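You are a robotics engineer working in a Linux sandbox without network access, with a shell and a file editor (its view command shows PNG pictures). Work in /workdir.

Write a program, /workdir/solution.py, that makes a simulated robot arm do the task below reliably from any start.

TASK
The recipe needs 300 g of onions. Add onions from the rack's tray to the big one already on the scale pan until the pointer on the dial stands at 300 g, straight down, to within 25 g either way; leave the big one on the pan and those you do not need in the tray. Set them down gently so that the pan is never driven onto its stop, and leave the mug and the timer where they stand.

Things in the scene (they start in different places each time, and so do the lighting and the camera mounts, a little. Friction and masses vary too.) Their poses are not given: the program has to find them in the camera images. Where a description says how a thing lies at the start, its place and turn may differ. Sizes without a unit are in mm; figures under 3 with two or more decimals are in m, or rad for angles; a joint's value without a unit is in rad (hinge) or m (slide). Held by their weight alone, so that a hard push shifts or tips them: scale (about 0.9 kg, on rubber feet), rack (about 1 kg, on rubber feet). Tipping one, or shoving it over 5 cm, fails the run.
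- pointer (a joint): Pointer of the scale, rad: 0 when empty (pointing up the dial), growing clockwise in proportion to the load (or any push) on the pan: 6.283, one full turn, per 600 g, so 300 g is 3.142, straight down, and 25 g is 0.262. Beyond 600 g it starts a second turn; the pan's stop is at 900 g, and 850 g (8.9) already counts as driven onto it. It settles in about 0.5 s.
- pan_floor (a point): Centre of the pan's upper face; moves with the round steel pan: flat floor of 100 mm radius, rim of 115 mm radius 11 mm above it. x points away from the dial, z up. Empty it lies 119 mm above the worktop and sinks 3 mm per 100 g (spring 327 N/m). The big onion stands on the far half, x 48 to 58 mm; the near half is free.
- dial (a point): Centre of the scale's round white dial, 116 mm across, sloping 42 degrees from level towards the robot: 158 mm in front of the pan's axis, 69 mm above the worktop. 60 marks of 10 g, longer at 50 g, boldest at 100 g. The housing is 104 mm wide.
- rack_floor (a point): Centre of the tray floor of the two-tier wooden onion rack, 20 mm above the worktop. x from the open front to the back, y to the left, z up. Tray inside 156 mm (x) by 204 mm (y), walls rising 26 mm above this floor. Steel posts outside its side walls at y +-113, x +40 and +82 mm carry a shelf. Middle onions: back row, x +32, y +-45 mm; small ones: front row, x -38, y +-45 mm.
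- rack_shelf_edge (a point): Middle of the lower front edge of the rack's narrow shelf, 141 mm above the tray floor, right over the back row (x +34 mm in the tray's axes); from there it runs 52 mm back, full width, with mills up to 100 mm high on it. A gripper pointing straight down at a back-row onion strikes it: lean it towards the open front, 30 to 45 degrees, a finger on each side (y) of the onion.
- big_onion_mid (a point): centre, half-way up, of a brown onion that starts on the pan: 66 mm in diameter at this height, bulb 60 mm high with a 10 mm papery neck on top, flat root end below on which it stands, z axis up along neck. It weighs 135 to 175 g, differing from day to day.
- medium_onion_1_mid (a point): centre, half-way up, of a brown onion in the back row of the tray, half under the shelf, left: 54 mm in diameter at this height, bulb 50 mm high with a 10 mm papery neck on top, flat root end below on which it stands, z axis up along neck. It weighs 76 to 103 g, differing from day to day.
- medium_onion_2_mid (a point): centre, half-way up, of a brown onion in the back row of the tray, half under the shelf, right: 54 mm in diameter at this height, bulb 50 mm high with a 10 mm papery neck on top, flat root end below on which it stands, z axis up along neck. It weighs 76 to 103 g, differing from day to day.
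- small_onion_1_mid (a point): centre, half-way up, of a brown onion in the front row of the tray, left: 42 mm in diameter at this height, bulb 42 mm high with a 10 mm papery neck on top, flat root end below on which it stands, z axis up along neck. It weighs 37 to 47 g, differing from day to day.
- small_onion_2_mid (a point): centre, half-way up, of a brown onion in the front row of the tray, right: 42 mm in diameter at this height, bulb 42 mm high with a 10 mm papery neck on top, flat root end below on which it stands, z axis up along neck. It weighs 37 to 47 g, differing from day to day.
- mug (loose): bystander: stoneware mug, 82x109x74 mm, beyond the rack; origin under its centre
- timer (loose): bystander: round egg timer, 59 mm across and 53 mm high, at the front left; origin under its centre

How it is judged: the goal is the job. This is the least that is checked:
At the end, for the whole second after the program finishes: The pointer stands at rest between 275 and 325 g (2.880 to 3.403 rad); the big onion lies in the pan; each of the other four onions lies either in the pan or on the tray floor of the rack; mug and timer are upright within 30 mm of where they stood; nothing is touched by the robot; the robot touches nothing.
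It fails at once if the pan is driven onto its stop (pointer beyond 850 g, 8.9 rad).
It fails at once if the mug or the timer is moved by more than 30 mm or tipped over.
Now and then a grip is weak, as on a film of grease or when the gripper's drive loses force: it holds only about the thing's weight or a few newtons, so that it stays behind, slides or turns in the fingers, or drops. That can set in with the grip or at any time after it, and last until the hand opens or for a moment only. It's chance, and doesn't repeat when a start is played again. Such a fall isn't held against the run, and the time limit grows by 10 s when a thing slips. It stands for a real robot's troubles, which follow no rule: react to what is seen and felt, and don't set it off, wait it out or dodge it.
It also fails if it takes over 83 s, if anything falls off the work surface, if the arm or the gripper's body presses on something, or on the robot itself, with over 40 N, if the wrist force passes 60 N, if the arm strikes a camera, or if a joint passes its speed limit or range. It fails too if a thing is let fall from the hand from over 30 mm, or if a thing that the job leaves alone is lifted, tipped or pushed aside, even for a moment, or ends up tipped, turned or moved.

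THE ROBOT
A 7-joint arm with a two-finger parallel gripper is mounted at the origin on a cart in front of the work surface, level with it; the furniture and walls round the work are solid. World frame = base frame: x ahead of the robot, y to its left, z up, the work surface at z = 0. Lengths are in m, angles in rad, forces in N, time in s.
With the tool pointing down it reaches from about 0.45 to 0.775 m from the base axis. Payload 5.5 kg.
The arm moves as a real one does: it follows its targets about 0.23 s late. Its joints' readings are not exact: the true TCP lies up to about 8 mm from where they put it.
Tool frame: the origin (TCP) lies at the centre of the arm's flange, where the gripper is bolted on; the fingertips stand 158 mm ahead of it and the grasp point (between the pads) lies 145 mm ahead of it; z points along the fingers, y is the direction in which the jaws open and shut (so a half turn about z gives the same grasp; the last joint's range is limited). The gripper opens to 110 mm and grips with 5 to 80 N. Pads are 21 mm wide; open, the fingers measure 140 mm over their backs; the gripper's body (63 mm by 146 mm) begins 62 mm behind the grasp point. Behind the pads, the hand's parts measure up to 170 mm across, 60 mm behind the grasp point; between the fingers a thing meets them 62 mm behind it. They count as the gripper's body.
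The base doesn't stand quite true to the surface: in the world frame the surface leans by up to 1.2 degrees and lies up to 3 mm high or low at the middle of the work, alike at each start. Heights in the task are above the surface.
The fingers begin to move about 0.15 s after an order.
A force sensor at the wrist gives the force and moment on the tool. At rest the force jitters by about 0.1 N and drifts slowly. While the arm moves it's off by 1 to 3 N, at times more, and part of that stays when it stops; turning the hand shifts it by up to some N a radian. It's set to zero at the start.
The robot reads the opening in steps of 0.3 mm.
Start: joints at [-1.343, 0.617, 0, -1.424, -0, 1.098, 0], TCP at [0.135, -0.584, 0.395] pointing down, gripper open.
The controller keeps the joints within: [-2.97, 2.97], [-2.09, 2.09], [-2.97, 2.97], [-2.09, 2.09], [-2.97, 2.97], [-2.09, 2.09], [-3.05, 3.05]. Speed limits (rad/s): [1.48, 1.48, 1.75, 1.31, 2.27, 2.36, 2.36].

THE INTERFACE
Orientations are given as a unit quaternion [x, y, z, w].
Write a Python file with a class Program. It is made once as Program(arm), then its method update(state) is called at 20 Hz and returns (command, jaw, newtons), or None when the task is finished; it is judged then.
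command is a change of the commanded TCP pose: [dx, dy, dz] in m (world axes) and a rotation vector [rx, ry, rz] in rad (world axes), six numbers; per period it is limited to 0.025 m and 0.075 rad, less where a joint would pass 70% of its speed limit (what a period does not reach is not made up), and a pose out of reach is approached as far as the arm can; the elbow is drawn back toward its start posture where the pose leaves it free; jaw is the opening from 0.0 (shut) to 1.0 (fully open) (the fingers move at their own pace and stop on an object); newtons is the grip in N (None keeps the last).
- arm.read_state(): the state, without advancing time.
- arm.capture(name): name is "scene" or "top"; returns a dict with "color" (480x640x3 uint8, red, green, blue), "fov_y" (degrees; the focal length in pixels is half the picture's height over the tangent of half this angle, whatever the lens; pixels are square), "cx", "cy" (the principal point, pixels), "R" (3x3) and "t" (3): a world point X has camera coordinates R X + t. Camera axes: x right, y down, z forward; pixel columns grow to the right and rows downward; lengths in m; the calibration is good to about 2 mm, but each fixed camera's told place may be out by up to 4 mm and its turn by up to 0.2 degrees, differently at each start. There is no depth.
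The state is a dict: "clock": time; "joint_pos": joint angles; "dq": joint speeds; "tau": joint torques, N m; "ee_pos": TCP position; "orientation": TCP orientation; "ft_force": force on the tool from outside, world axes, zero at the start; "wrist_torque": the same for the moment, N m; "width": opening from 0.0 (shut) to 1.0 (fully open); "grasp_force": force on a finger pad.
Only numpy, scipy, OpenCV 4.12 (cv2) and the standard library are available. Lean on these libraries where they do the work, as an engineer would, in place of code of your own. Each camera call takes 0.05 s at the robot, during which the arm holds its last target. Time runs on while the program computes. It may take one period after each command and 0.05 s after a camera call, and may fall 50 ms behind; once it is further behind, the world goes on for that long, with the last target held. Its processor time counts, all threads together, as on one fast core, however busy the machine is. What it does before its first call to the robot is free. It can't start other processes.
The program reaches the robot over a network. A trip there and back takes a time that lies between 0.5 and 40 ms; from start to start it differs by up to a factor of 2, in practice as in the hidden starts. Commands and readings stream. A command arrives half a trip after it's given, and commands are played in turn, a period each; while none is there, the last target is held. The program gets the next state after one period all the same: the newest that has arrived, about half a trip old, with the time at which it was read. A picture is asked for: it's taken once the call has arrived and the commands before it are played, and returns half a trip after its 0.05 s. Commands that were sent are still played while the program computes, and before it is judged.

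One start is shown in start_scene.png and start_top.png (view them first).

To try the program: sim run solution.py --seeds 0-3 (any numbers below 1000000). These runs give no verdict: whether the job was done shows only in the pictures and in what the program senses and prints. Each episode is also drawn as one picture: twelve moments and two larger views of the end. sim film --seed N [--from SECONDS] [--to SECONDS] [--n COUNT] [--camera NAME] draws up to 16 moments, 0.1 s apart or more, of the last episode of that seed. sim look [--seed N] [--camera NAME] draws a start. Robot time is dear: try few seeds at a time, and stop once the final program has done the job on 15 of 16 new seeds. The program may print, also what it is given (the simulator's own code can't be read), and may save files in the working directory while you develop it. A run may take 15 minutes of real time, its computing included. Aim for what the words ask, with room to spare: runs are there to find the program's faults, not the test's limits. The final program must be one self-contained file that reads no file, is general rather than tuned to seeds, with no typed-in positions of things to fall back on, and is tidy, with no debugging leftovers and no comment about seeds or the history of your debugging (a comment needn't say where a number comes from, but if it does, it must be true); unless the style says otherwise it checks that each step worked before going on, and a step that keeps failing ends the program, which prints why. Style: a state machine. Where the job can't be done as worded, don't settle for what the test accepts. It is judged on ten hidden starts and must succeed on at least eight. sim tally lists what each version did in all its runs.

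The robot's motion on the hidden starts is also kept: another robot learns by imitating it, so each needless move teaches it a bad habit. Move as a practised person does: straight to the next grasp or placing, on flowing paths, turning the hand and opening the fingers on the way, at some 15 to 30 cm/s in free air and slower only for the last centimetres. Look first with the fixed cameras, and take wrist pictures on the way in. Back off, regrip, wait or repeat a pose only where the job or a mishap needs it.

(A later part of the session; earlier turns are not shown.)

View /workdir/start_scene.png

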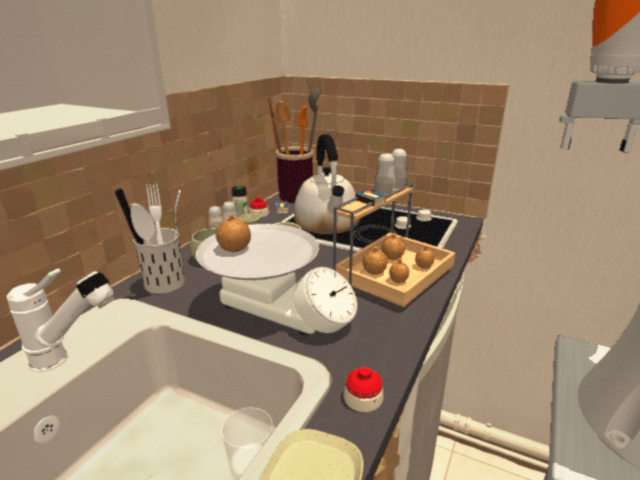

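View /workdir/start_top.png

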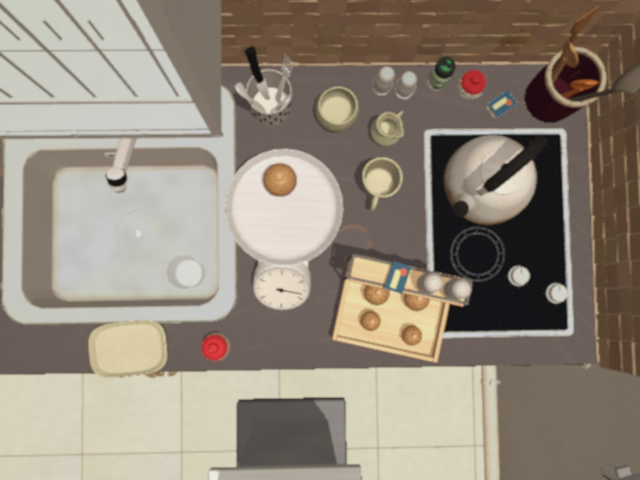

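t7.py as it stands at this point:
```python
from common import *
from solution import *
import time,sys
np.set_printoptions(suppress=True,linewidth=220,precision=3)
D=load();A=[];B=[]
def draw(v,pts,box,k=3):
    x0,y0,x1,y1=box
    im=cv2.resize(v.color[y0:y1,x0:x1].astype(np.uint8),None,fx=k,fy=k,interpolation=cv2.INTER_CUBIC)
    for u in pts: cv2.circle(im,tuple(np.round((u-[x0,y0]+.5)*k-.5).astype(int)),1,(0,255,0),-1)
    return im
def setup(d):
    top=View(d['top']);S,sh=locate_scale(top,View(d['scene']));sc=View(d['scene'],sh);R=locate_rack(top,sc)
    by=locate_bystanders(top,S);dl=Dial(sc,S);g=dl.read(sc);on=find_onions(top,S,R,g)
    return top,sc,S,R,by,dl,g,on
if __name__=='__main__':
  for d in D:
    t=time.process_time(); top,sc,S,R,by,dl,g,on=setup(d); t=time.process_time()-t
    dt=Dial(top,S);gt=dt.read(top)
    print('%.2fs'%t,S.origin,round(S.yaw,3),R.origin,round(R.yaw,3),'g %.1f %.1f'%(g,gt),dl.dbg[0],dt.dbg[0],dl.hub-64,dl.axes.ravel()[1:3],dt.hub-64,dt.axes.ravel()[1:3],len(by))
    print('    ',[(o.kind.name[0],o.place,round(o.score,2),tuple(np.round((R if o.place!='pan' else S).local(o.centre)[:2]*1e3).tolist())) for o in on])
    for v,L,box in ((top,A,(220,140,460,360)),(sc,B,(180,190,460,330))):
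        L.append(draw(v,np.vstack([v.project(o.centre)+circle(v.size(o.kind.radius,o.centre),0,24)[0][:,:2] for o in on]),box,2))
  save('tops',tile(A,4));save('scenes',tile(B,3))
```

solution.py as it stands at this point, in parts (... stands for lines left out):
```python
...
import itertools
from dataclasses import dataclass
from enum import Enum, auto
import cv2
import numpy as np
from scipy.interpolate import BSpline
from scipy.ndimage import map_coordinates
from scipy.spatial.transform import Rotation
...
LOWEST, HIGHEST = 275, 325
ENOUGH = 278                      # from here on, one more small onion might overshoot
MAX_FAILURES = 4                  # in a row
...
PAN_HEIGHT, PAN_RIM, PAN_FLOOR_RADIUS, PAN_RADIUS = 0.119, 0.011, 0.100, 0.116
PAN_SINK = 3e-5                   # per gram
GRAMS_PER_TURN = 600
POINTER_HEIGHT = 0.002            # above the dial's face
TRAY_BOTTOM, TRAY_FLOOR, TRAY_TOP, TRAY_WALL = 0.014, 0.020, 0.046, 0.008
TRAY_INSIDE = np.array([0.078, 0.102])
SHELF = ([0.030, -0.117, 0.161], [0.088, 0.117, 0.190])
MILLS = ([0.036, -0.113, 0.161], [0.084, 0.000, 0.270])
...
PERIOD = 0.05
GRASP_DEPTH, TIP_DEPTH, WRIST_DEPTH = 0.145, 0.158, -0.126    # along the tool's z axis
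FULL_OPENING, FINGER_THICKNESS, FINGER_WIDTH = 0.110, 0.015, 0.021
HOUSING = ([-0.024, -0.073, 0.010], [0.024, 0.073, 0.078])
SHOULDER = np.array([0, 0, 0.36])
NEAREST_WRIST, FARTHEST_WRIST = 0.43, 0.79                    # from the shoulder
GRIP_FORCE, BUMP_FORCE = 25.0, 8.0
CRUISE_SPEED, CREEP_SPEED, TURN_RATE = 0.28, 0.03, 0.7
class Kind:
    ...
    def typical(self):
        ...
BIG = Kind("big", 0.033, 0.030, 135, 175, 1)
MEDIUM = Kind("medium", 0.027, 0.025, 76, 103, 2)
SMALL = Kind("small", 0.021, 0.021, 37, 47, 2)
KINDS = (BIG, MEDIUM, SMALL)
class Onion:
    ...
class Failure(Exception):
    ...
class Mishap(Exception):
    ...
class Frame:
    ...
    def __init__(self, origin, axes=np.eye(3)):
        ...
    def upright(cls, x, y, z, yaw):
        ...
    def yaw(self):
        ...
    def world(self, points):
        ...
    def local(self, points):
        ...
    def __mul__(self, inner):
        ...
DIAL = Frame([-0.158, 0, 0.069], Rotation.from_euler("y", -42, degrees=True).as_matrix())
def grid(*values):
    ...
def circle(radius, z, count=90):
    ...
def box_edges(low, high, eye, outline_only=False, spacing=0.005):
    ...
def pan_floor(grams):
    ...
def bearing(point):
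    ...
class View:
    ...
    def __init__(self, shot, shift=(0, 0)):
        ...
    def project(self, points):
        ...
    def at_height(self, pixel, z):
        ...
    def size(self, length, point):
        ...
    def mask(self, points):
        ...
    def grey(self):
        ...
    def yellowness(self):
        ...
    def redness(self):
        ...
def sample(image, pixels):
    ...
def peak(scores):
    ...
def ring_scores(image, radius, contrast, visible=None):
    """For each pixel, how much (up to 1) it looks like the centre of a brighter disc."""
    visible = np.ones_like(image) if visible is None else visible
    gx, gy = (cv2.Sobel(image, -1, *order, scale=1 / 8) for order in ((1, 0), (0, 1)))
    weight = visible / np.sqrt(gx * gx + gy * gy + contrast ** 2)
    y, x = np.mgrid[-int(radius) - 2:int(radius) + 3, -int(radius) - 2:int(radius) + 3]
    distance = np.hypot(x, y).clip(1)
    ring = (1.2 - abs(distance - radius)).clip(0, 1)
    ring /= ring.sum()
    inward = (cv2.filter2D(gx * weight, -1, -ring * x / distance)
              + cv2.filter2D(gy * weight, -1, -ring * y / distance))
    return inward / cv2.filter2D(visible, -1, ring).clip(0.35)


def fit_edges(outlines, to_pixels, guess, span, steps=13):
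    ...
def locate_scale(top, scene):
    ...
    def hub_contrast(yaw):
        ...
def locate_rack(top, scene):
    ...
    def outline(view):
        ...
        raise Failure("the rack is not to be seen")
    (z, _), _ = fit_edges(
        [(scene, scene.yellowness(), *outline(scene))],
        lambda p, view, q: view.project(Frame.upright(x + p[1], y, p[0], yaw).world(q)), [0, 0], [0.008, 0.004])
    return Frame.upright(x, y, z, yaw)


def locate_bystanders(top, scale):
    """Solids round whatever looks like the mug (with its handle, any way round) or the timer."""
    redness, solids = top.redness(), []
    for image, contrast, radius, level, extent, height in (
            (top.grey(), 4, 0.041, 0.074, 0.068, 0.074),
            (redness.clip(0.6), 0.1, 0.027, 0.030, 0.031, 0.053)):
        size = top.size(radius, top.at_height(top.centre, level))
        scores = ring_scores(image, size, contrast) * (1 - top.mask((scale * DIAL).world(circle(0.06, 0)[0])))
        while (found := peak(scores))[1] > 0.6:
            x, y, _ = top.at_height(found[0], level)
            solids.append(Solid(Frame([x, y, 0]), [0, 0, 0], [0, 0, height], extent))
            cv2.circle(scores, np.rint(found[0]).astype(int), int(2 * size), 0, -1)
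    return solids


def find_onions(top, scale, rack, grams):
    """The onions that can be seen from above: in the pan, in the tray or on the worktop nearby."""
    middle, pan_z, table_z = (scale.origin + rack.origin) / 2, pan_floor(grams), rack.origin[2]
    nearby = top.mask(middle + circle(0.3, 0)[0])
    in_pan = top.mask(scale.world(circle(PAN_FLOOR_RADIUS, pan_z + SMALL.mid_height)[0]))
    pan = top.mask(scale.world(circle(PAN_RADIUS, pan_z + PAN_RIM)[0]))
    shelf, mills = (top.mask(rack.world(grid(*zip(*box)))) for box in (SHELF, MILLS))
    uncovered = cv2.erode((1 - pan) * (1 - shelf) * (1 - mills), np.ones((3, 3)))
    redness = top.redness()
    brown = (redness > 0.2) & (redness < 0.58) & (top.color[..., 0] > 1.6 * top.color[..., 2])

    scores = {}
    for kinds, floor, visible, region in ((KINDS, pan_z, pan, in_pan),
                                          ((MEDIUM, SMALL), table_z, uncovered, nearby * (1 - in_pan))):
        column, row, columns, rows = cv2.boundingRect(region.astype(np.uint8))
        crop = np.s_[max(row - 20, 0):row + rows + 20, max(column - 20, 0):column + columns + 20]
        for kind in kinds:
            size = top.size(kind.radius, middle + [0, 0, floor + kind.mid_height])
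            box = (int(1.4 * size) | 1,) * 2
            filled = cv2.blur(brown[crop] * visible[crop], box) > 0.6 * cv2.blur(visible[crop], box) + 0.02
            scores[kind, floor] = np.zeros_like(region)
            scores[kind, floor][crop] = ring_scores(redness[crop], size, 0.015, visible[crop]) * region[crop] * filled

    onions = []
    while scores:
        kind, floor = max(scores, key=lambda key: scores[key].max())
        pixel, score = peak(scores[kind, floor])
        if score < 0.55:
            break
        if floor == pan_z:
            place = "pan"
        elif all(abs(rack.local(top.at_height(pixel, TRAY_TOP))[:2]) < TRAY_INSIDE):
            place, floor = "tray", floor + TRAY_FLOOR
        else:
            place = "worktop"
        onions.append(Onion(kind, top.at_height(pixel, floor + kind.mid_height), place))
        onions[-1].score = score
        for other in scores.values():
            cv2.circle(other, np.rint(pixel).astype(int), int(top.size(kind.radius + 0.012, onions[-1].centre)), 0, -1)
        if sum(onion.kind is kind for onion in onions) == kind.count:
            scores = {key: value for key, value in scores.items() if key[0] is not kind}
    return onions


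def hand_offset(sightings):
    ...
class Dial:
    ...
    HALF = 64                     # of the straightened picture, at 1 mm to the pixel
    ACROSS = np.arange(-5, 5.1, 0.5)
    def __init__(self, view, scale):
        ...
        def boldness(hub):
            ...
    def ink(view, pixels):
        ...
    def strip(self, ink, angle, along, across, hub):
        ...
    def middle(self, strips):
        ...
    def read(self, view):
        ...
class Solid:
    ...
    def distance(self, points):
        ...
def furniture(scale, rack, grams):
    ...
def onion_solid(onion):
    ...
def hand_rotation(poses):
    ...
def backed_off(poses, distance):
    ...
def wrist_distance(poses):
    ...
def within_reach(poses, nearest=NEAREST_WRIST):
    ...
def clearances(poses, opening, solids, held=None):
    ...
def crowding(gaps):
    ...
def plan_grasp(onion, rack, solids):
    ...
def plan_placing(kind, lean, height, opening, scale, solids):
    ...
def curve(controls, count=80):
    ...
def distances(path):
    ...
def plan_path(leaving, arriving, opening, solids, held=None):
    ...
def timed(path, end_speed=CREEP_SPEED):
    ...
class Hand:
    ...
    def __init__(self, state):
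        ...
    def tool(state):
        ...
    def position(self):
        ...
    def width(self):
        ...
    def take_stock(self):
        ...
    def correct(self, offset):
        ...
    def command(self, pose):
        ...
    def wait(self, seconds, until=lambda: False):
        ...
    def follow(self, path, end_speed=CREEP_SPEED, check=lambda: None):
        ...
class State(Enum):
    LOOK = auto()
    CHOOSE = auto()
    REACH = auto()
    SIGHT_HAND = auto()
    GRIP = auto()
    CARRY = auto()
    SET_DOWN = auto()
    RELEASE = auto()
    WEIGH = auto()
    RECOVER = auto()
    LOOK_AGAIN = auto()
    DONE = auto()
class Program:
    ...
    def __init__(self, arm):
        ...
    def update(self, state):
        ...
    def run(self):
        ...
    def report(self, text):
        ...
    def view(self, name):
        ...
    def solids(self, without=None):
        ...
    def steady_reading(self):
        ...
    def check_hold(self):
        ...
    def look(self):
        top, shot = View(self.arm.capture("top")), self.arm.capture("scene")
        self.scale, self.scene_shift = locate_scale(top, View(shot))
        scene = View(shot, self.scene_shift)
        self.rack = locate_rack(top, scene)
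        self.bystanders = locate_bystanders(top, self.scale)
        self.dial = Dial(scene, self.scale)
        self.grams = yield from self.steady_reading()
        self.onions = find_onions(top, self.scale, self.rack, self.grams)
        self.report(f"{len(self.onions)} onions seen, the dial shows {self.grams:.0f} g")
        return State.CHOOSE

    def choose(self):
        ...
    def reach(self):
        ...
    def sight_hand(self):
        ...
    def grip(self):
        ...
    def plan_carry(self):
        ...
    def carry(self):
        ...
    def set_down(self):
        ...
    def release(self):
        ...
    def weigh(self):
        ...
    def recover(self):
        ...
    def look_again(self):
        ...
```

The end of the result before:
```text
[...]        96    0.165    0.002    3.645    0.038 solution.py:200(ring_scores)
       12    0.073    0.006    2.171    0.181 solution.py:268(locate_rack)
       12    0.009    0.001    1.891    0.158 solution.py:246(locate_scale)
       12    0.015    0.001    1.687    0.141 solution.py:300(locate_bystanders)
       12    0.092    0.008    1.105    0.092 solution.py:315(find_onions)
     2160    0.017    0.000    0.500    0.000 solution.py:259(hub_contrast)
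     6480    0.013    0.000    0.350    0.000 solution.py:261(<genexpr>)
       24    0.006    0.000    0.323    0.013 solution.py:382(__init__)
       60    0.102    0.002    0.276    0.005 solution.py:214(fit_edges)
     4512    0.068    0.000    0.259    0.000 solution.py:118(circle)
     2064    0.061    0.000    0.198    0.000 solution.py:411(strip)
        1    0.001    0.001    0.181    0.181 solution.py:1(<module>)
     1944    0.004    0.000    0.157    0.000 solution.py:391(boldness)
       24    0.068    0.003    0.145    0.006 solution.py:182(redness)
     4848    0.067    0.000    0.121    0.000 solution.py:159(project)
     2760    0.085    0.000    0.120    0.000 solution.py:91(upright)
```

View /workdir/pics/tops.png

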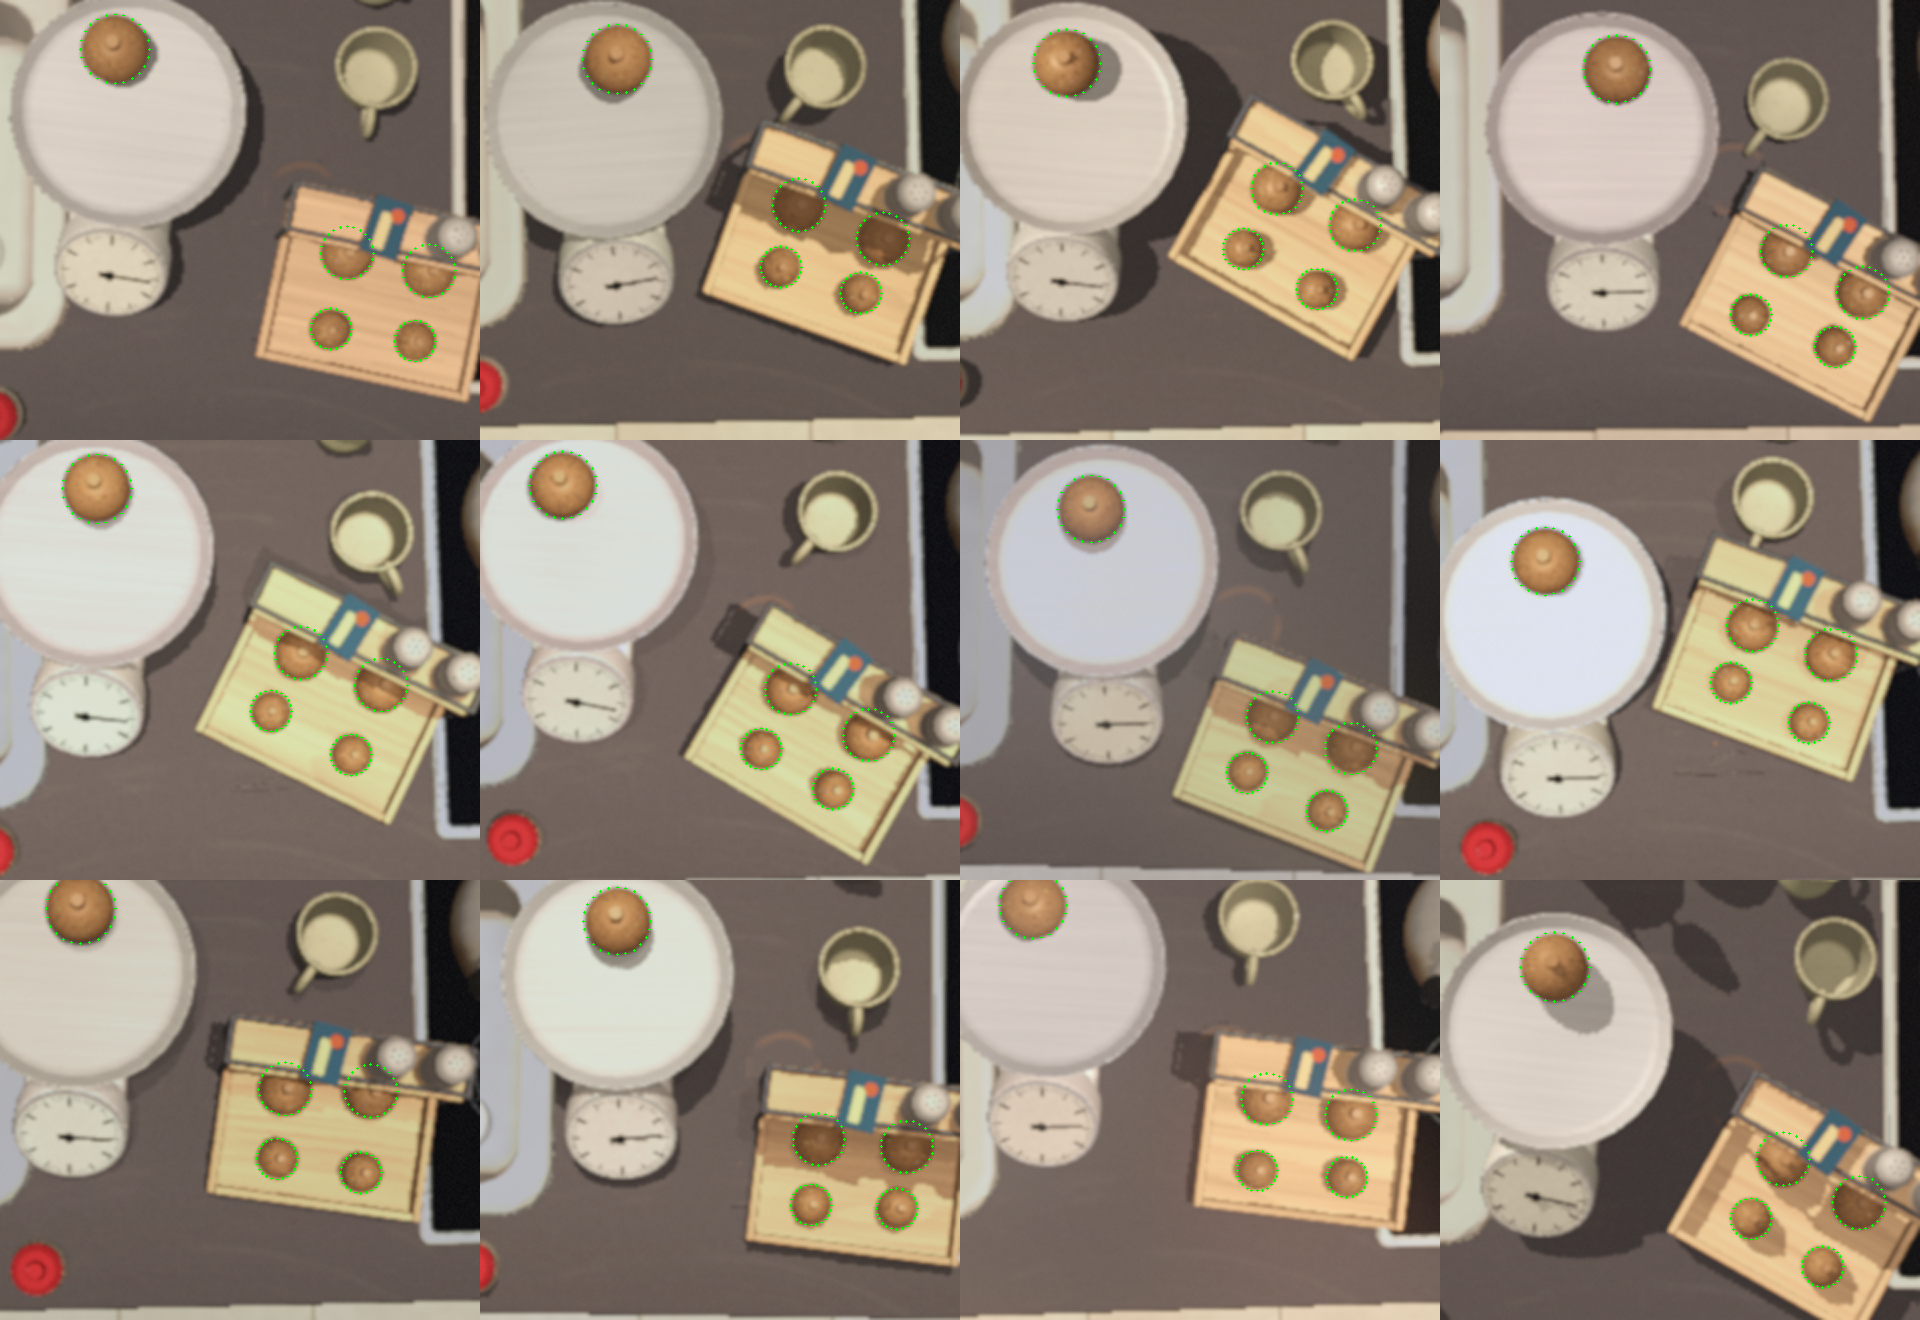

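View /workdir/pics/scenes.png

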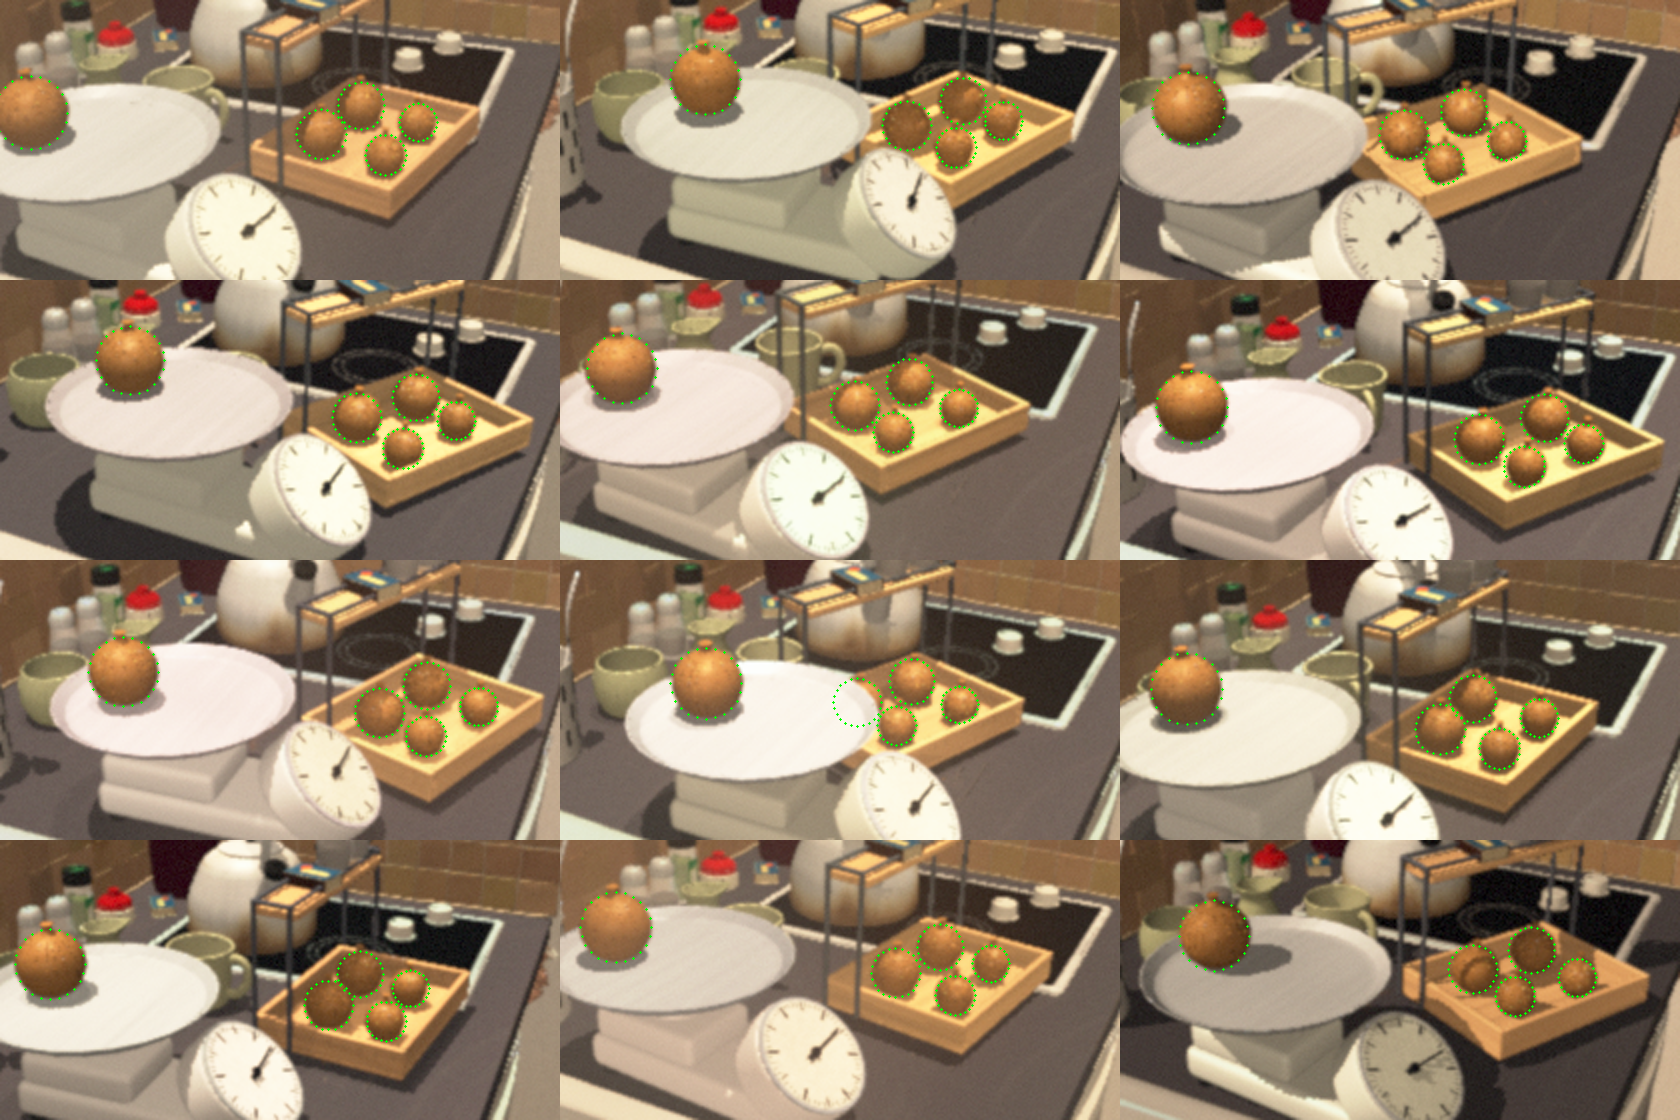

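```bash
cd /workdir; python3 - <<'E'
s=open('solution.py').read()
s=s.replace('''def locate_bystanders(top, scale):
    """Solids round whatever looks like the mug (with its handle, any way round) or the timer."""
    redness, solids = top.redness(), []''','''def locate_bystanders(top, known):
    """Solids round whatever looks like the mug (its handle any way round) or the timer and is not yet known."""
    solids = []''').replace("(redness.clip(0.6), 0.1","(top.redness().clip(0.6), 0.1")
s=s.replace(''' * (1 - top.mask((scale * DIAL).world(circle(0.06, 0)[0])))
        while (found := peak(scores))[1] > 0.6:
            x, y, _ = top.at_height(found[0], level)
            solids.append(Solid(Frame([x, y, 0]), [0, 0, 0], [0, 0, height], extent))
''','''
        while (found := peak(scores))[1] > 0.5:
            x, y, _ = top.at_height(found[0], level)
            if min(solid.distance([[x, y, TRAY_TOP]])[0] for solid in known) > 0.03:
                solids.append(Solid(Frame([x, y, 0]), [0, 0, 0], [0, 0, height], extent))
''')
s=s.replace("        self.bystanders = locate_bystanders(top, self.scale)\n","        self.bystanders = locate_bystanders(top, furniture(self.scale, self.rack, BIG.typical))\n")
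s=s.replace("    ring /= ring.sum()\n    inward = (cv2.filter2D(gx * weight, -1, -ring * x / distance)\n              + cv2.filter2D(gy * weight, -1, -ring * y / distance))\n    return inward / cv2.filter2D(visible, -1, ring).clip(0.35)",
"    ring /= ring.sum()\n    inward = (cv2.filter2D(gx * weight, -1, -ring * x / distance)\n              + cv2.filter2D(gy * weight, -1, -ring * y / distance))\n    return inward if visible is None else inward / cv2.filter2D(visible, -1, ring).clip(0.35)")
s=s.replace("    visible = np.ones_like(image) if visible is None else visible\n","").replace("weight = visible / np.sqrt(","weight = (1 if visible is None else visible) / np.sqrt(")
s=s.replace("size = top.size(kind.radius, middle + [0, 0, floor + kind.mid_height])","size = top.size(kind.radius, middle + [0, 0, floor + kind.mid_height])")
open('solution.py','w').write(s)
E
sed -i 's/locate_bystanders(top,S)/locate_bystanders(top,furniture(S,R,155))/' t7.py
cat > t8.py <<'E'
from t7 import *
import solution
def T(f,*a):
    t=time.process_time(); r=f(*a); return r,round(time.process_time()-t,2)
ims=[]
for d in D:
    top,sc,S,R,by,dl,g,on=setup(d)
    P=Program(None);P.scale,P.rack,P.bystanders,P.grams,P.onions=S,R,by,g,on
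    P.hand=Hand(d['st']); pose=P.hand.pose; print('---',len(by))
    im=cv2.resize(top.color[120:400,200:520].astype(np.uint8),None,fx=1.5,fy=1.5); im2=cv2.resize(sc.color[100:380,160:480].astype(np.uint8),None,fx=1.5,fy=1.5)
    for k,w in enumerate((85,35,42)):
        P.grams=min(P.grams,270)
        _,t0=T(lambda:list(P.choose()))
        way=(0.085,.04,0) if k else (.11,.06)
        p,t1=T(plan_path,[pose],[within_reach(backed_off(P.grasp,x)) for x in way],P.hand.opening,P.solids())
        gg=clearances(P.grasp[None],P.hand.opening,P.solids())[0]
        _,t2=T(P.plan_carry); c=P.carry_path; so=P.solids(P.onion)
        cg=clearances(c[20:-8],2*P.onion.kind.radius,so,P.onion.kind)
        sg=np.sort(clearances(P.spot[None],P.release_opening,so,P.onion.kind)[0])
        print(P.onion.kind.name,'yaw %.0f lean %.0f open %.0f gap %.1f(%d)'%(np.degrees(P.grasp[3]-R.yaw),np.degrees(P.grasp[4]),P.hand.opening*1e3,gg.min()*1e3,gg.argmin()),
          '| reach T %.1f L %.2f gap %.0f w %.3f'%(len(timed(p))*.05,distances(p)[-1],clearances(p[10:-25],P.hand.opening,P.solids()).min()*1e3,wrist_distance(p).min()),
          '| carry T %.1f L %.2f zmax %.3f gap %.0f(%d) w %.3f'%(len(timed(c))*.05,distances(c)[-1],c[:,2].max(),cg.min()*1e3,cg.min(0).argmin(),wrist_distance(c).min()),
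          '| spot',np.round(S.local(P.spot[:3])[:2]*1e3),'%.0f'%np.degrees(P.spot[3]-S.yaw),np.round(sg[:3]*1e3),t0,t1,t2)
        for q,col in((p,(0,0,255)),(c,(255,0,0))):
            cv2.polylines(im,[((top.project(q[:,:3])-[200,120])*1.5).astype(np.int32)],0,col); cv2.polylines(im2,[((sc.project(q[:,:3])-[160,100])*1.5).astype(np.int32)],0,col)
        P.onion.centre,P.onion.place=P.spot[:3],'pan'; P.grams+=w; pose=backed_off(P.spot,.06)
    ims+=[im,im2]
save('z',tile(ims[:16],4))
E
python3 t8.py
```

View /workdir/pics/z.png

```text
--- 8
medium yaw 0 lean 37 open 69 gap 7.7(21) | reach T 3.2 L 0.59 gap 58 w 0.424 | carry T 2.4 L 0.39 zmax 0.187 gap 16(21) w 0.430 | spot [-48.  12.] 0 [-0. 19. 29.] 0.02 0.01 0.06
small yaw 0 lean 10 open 62 gap 8.9(1) | reach T 2.4 L 0.35 gap 26 w 0.440 | carry T 2.4 L 0.40 zmax 0.184 gap 17(21) w 0.455 | spot [  0. -48.] 0 [ 2. 13. 18.] 0.01 0.01 0.11
small yaw 0 lean 10 open 62 gap 8.9(1) | reach T 2.9 L 0.46 gap 32 w 0.484 | carry T 3.1 L 0.59 zmax 0.261 gap 10(21) w 0.483 | spot [-0. 48.] 0 [2. 6. 7.] 0.02 0.18 0.26
--- 7
medium yaw 0 lean 32 open 64 gap 5.2(21) | reach T 3.3 L 0.62 gap 58 w 0.420 | carry T 2.1 L 0.33 zmax 0.187 gap 13(20) w 0.432 | spot [-48.  12.] 0 [-0. 20. 30.] 0.01 0.01 0.04
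small yaw 0 lean 10 open 62 gap 8.9(1) | reach T 2.1 L 0.29 gap 28 w 0.439 | carry T 2.5 L 0.42 zmax 0.221 gap 12(20) w 0.480 | spot [12. 48.] 0 [ 2.  9. 16.] 0.01 0.01 0.16
small yaw 0 lean 10 open 62 gap 8.9(1) | reach T 2.9 L 0.46 gap 25 w 0.485 | carry T 2.4 L 0.39 zmax 0.174 gap 11(20) w 0.478 | spot [-12. -36.] -25 [ 2. 10. 12.] 0.01 0.08 0.03
--- 5
medium yaw 0 lean 32 open 64 gap 5.2(19) | reach T 3.5 L 0.65 gap 50 w 0.419 | carry T 2.1 L 0.34 zmax 0.188 gap 16(18) w 0.441 | spot [-48.  12.] 0 [-0. 19. 30.] 0.01 0.01 0.04
small yaw 0 lean 10 open 62 gap 8.9(1) | reach T 2.1 L 0.29 gap 20 w 0.466 | carry T 2.0 L 0.28 zmax 0.175 gap 22(10) w 0.508 | spot [-12. -48.] -25 [ 2. 12. 16.] 0.01 0.01 0.02
small yaw 0 lean 10 open 62 gap 8.9(1) | reach T 2.4 L 0.34 gap 30 w 0.488 | carry T 2.7 L 0.47 zmax 0.210 gap 11(16) w 0.489 | spot [ 0. 48.] 0 [2. 6. 8.] 0.01 0.01 0.06
--- 6
medium yaw 0 lean 32 open 64 gap 5.2(18) | reach T 3.2 L 0.58 gap 50 w 0.425 | carry T 2.1 L 0.34 zmax 0.188 gap 19(20) w 0.432 | spot [-48.  12.] 0 [ 0. 20. 30.] 0.01 0.01 0.04
small yaw 0 lean 10 open 57 gap 7.8(21) | reach T 2.1 L 0.29 gap 26 w 0.435 | carry T 2.6 L 0.45 zmax 0.233 gap 17(17) w 0.446 | spot [12. 48.] 0 [ 2.  8. 16.] 0.01 0.01 0.14
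small yaw 0 lean 10 open 62 gap 8.9(1) | reach T 2.9 L 0.47 gap 21 w 0.450 | carry T 2.5 L 0.44 zmax 0.210 gap 17(18) w 0.449 | spot [  0. -48.] 0 [ 2. 11. 13.] 0.01 0.08 0.13
--- 6
medium yaw 0 lean 32 open 64 gap 5.2(21) | reach T 3.7 L 0.66 gap 49 w 0.427 | carry T 2.1 L 0.34 zmax 0.188 gap 13(17) w 0.449 | spot [-48.  12.] 0 [-0. 19. 30.] 0.01 0.05 0.03
small yaw 0 lean 10 open 57 gap 7.8(17) | reach T 2.1 L 0.29 gap 20 w 0.491 | carry T 2.1 L 0.31 zmax 0.175 gap 20(20) w 0.508 | spot [ -0. -48.] 0 [ 2. 13. 14.] 0.01 0.01 0.03
small yaw 0 lean 10 open 62 gap 8.9(1) | reach T 2.5 L 0.37 gap 17 w 0.487 | carry T 2.8 L 0.49 zmax 0.210 gap 11(20) w 0.487 | spot [ 0. 48.] 0 [ 2.  6. 14.] 0.01 0.05 0.13
--- 6
medium yaw 0 lean 32 open 64 gap 5.2(20) | reach T 3.3 L 0.62 gap 46 w 0.419 | carry T 2.2 L 0.37 zmax 0.188 gap 15(17) w 0.432 | spot [-48.  12.] 0 [-0. 19. 30.] 0.01 0.01 0.04
small yaw 0 lean 10 open 62 gap 8.9(1) | reach T 2.2 L 0.32 gap 31 w 0.453 | carry T 2.2 L 0.36 zmax 0.175 gap 16(19) w 0.455 | spot [ -0. -48.] 0 [ 2. 13. 16.] 0.01 0.01 0.03
small yaw 0 lean 10 open 70 gap 8.9(1) | reach T 2.7 L 0.43 gap 26 w 0.439 | carry T 3.0 L 0.55 zmax 0.232 gap 12(19) w 0.439 | spot [ 0. 60.] 0 [2. 5. 6.] 0.01 0.14 0.17
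--- 6
medium yaw 0 lean 28 open 69 gap 7.7(21) | reach T 3.2 L 0.58 gap 51 w 0.425 | carry T 2.2 L 0.35 zmax 0.188 gap 16(17) w 0.430 | spot [-48.  12.] 0 [-0. 20. 29.] 0.01 0.01 0.09
small yaw 0 lean 10 open 62 gap 8.9(1) | reach T 2.2 L 0.30 gap 23 w 0.433 | carry T 2.5 L 0.42 zmax 0.221 gap 19(20) w 0.434 | spot [ 12. -48.] 25 [ 2. 13. 13.] 0.01 0.01 0.12
small yaw 0 lean 10 open 62 gap 8.9(1) | reach T 2.9 L 0.46 gap 29 w 0.434 | carry T 2.9 L 0.53 zmax 0.232 gap 8(20) w 0.434 | spot [-0. 48.] 0 [2. 5. 6.] 0.01 0.18 0.2
--- 5
medium yaw 10 lean 32 open 64 gap 5.2(20) | reach T 3.4 L 0.64 gap 63 w 0.427 | carry T 2.1 L 0.35 zmax 0.202 gap 13(17) w 0.440 | spot [-48.  12.] 0 [ 0. 19. 30.] 0.01 0.01 0.07
Traceback (most recent call last):
  File "/workdir/t8.py", line 15, in <module>
    p,t1=T(plan_path,[pose],[within_reach(backed_off(P.grasp,x)) for x in way],P.hand.opening,P.solids())
         ~^^^^^^^^^^^^^^^^^^^^^^^^^^^^^^^^^^^^^^^^^^^^^^^^^^^^^^^^^^^^^^^^^^^^^^^^^^^^^^^^^^^^^^^^^^^^^^^
  File "/workdir/t8.py", line 4, in T
    t=time.process_time(); r=f(*a); return r,round(time.process_time()-t,2)
                             ~^^^^
  File "/workdir/solution.py", line 597, in plan_path
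    raise Failure("there is no free way for the hand")
solution.Failure: there is no free way for the hand
```

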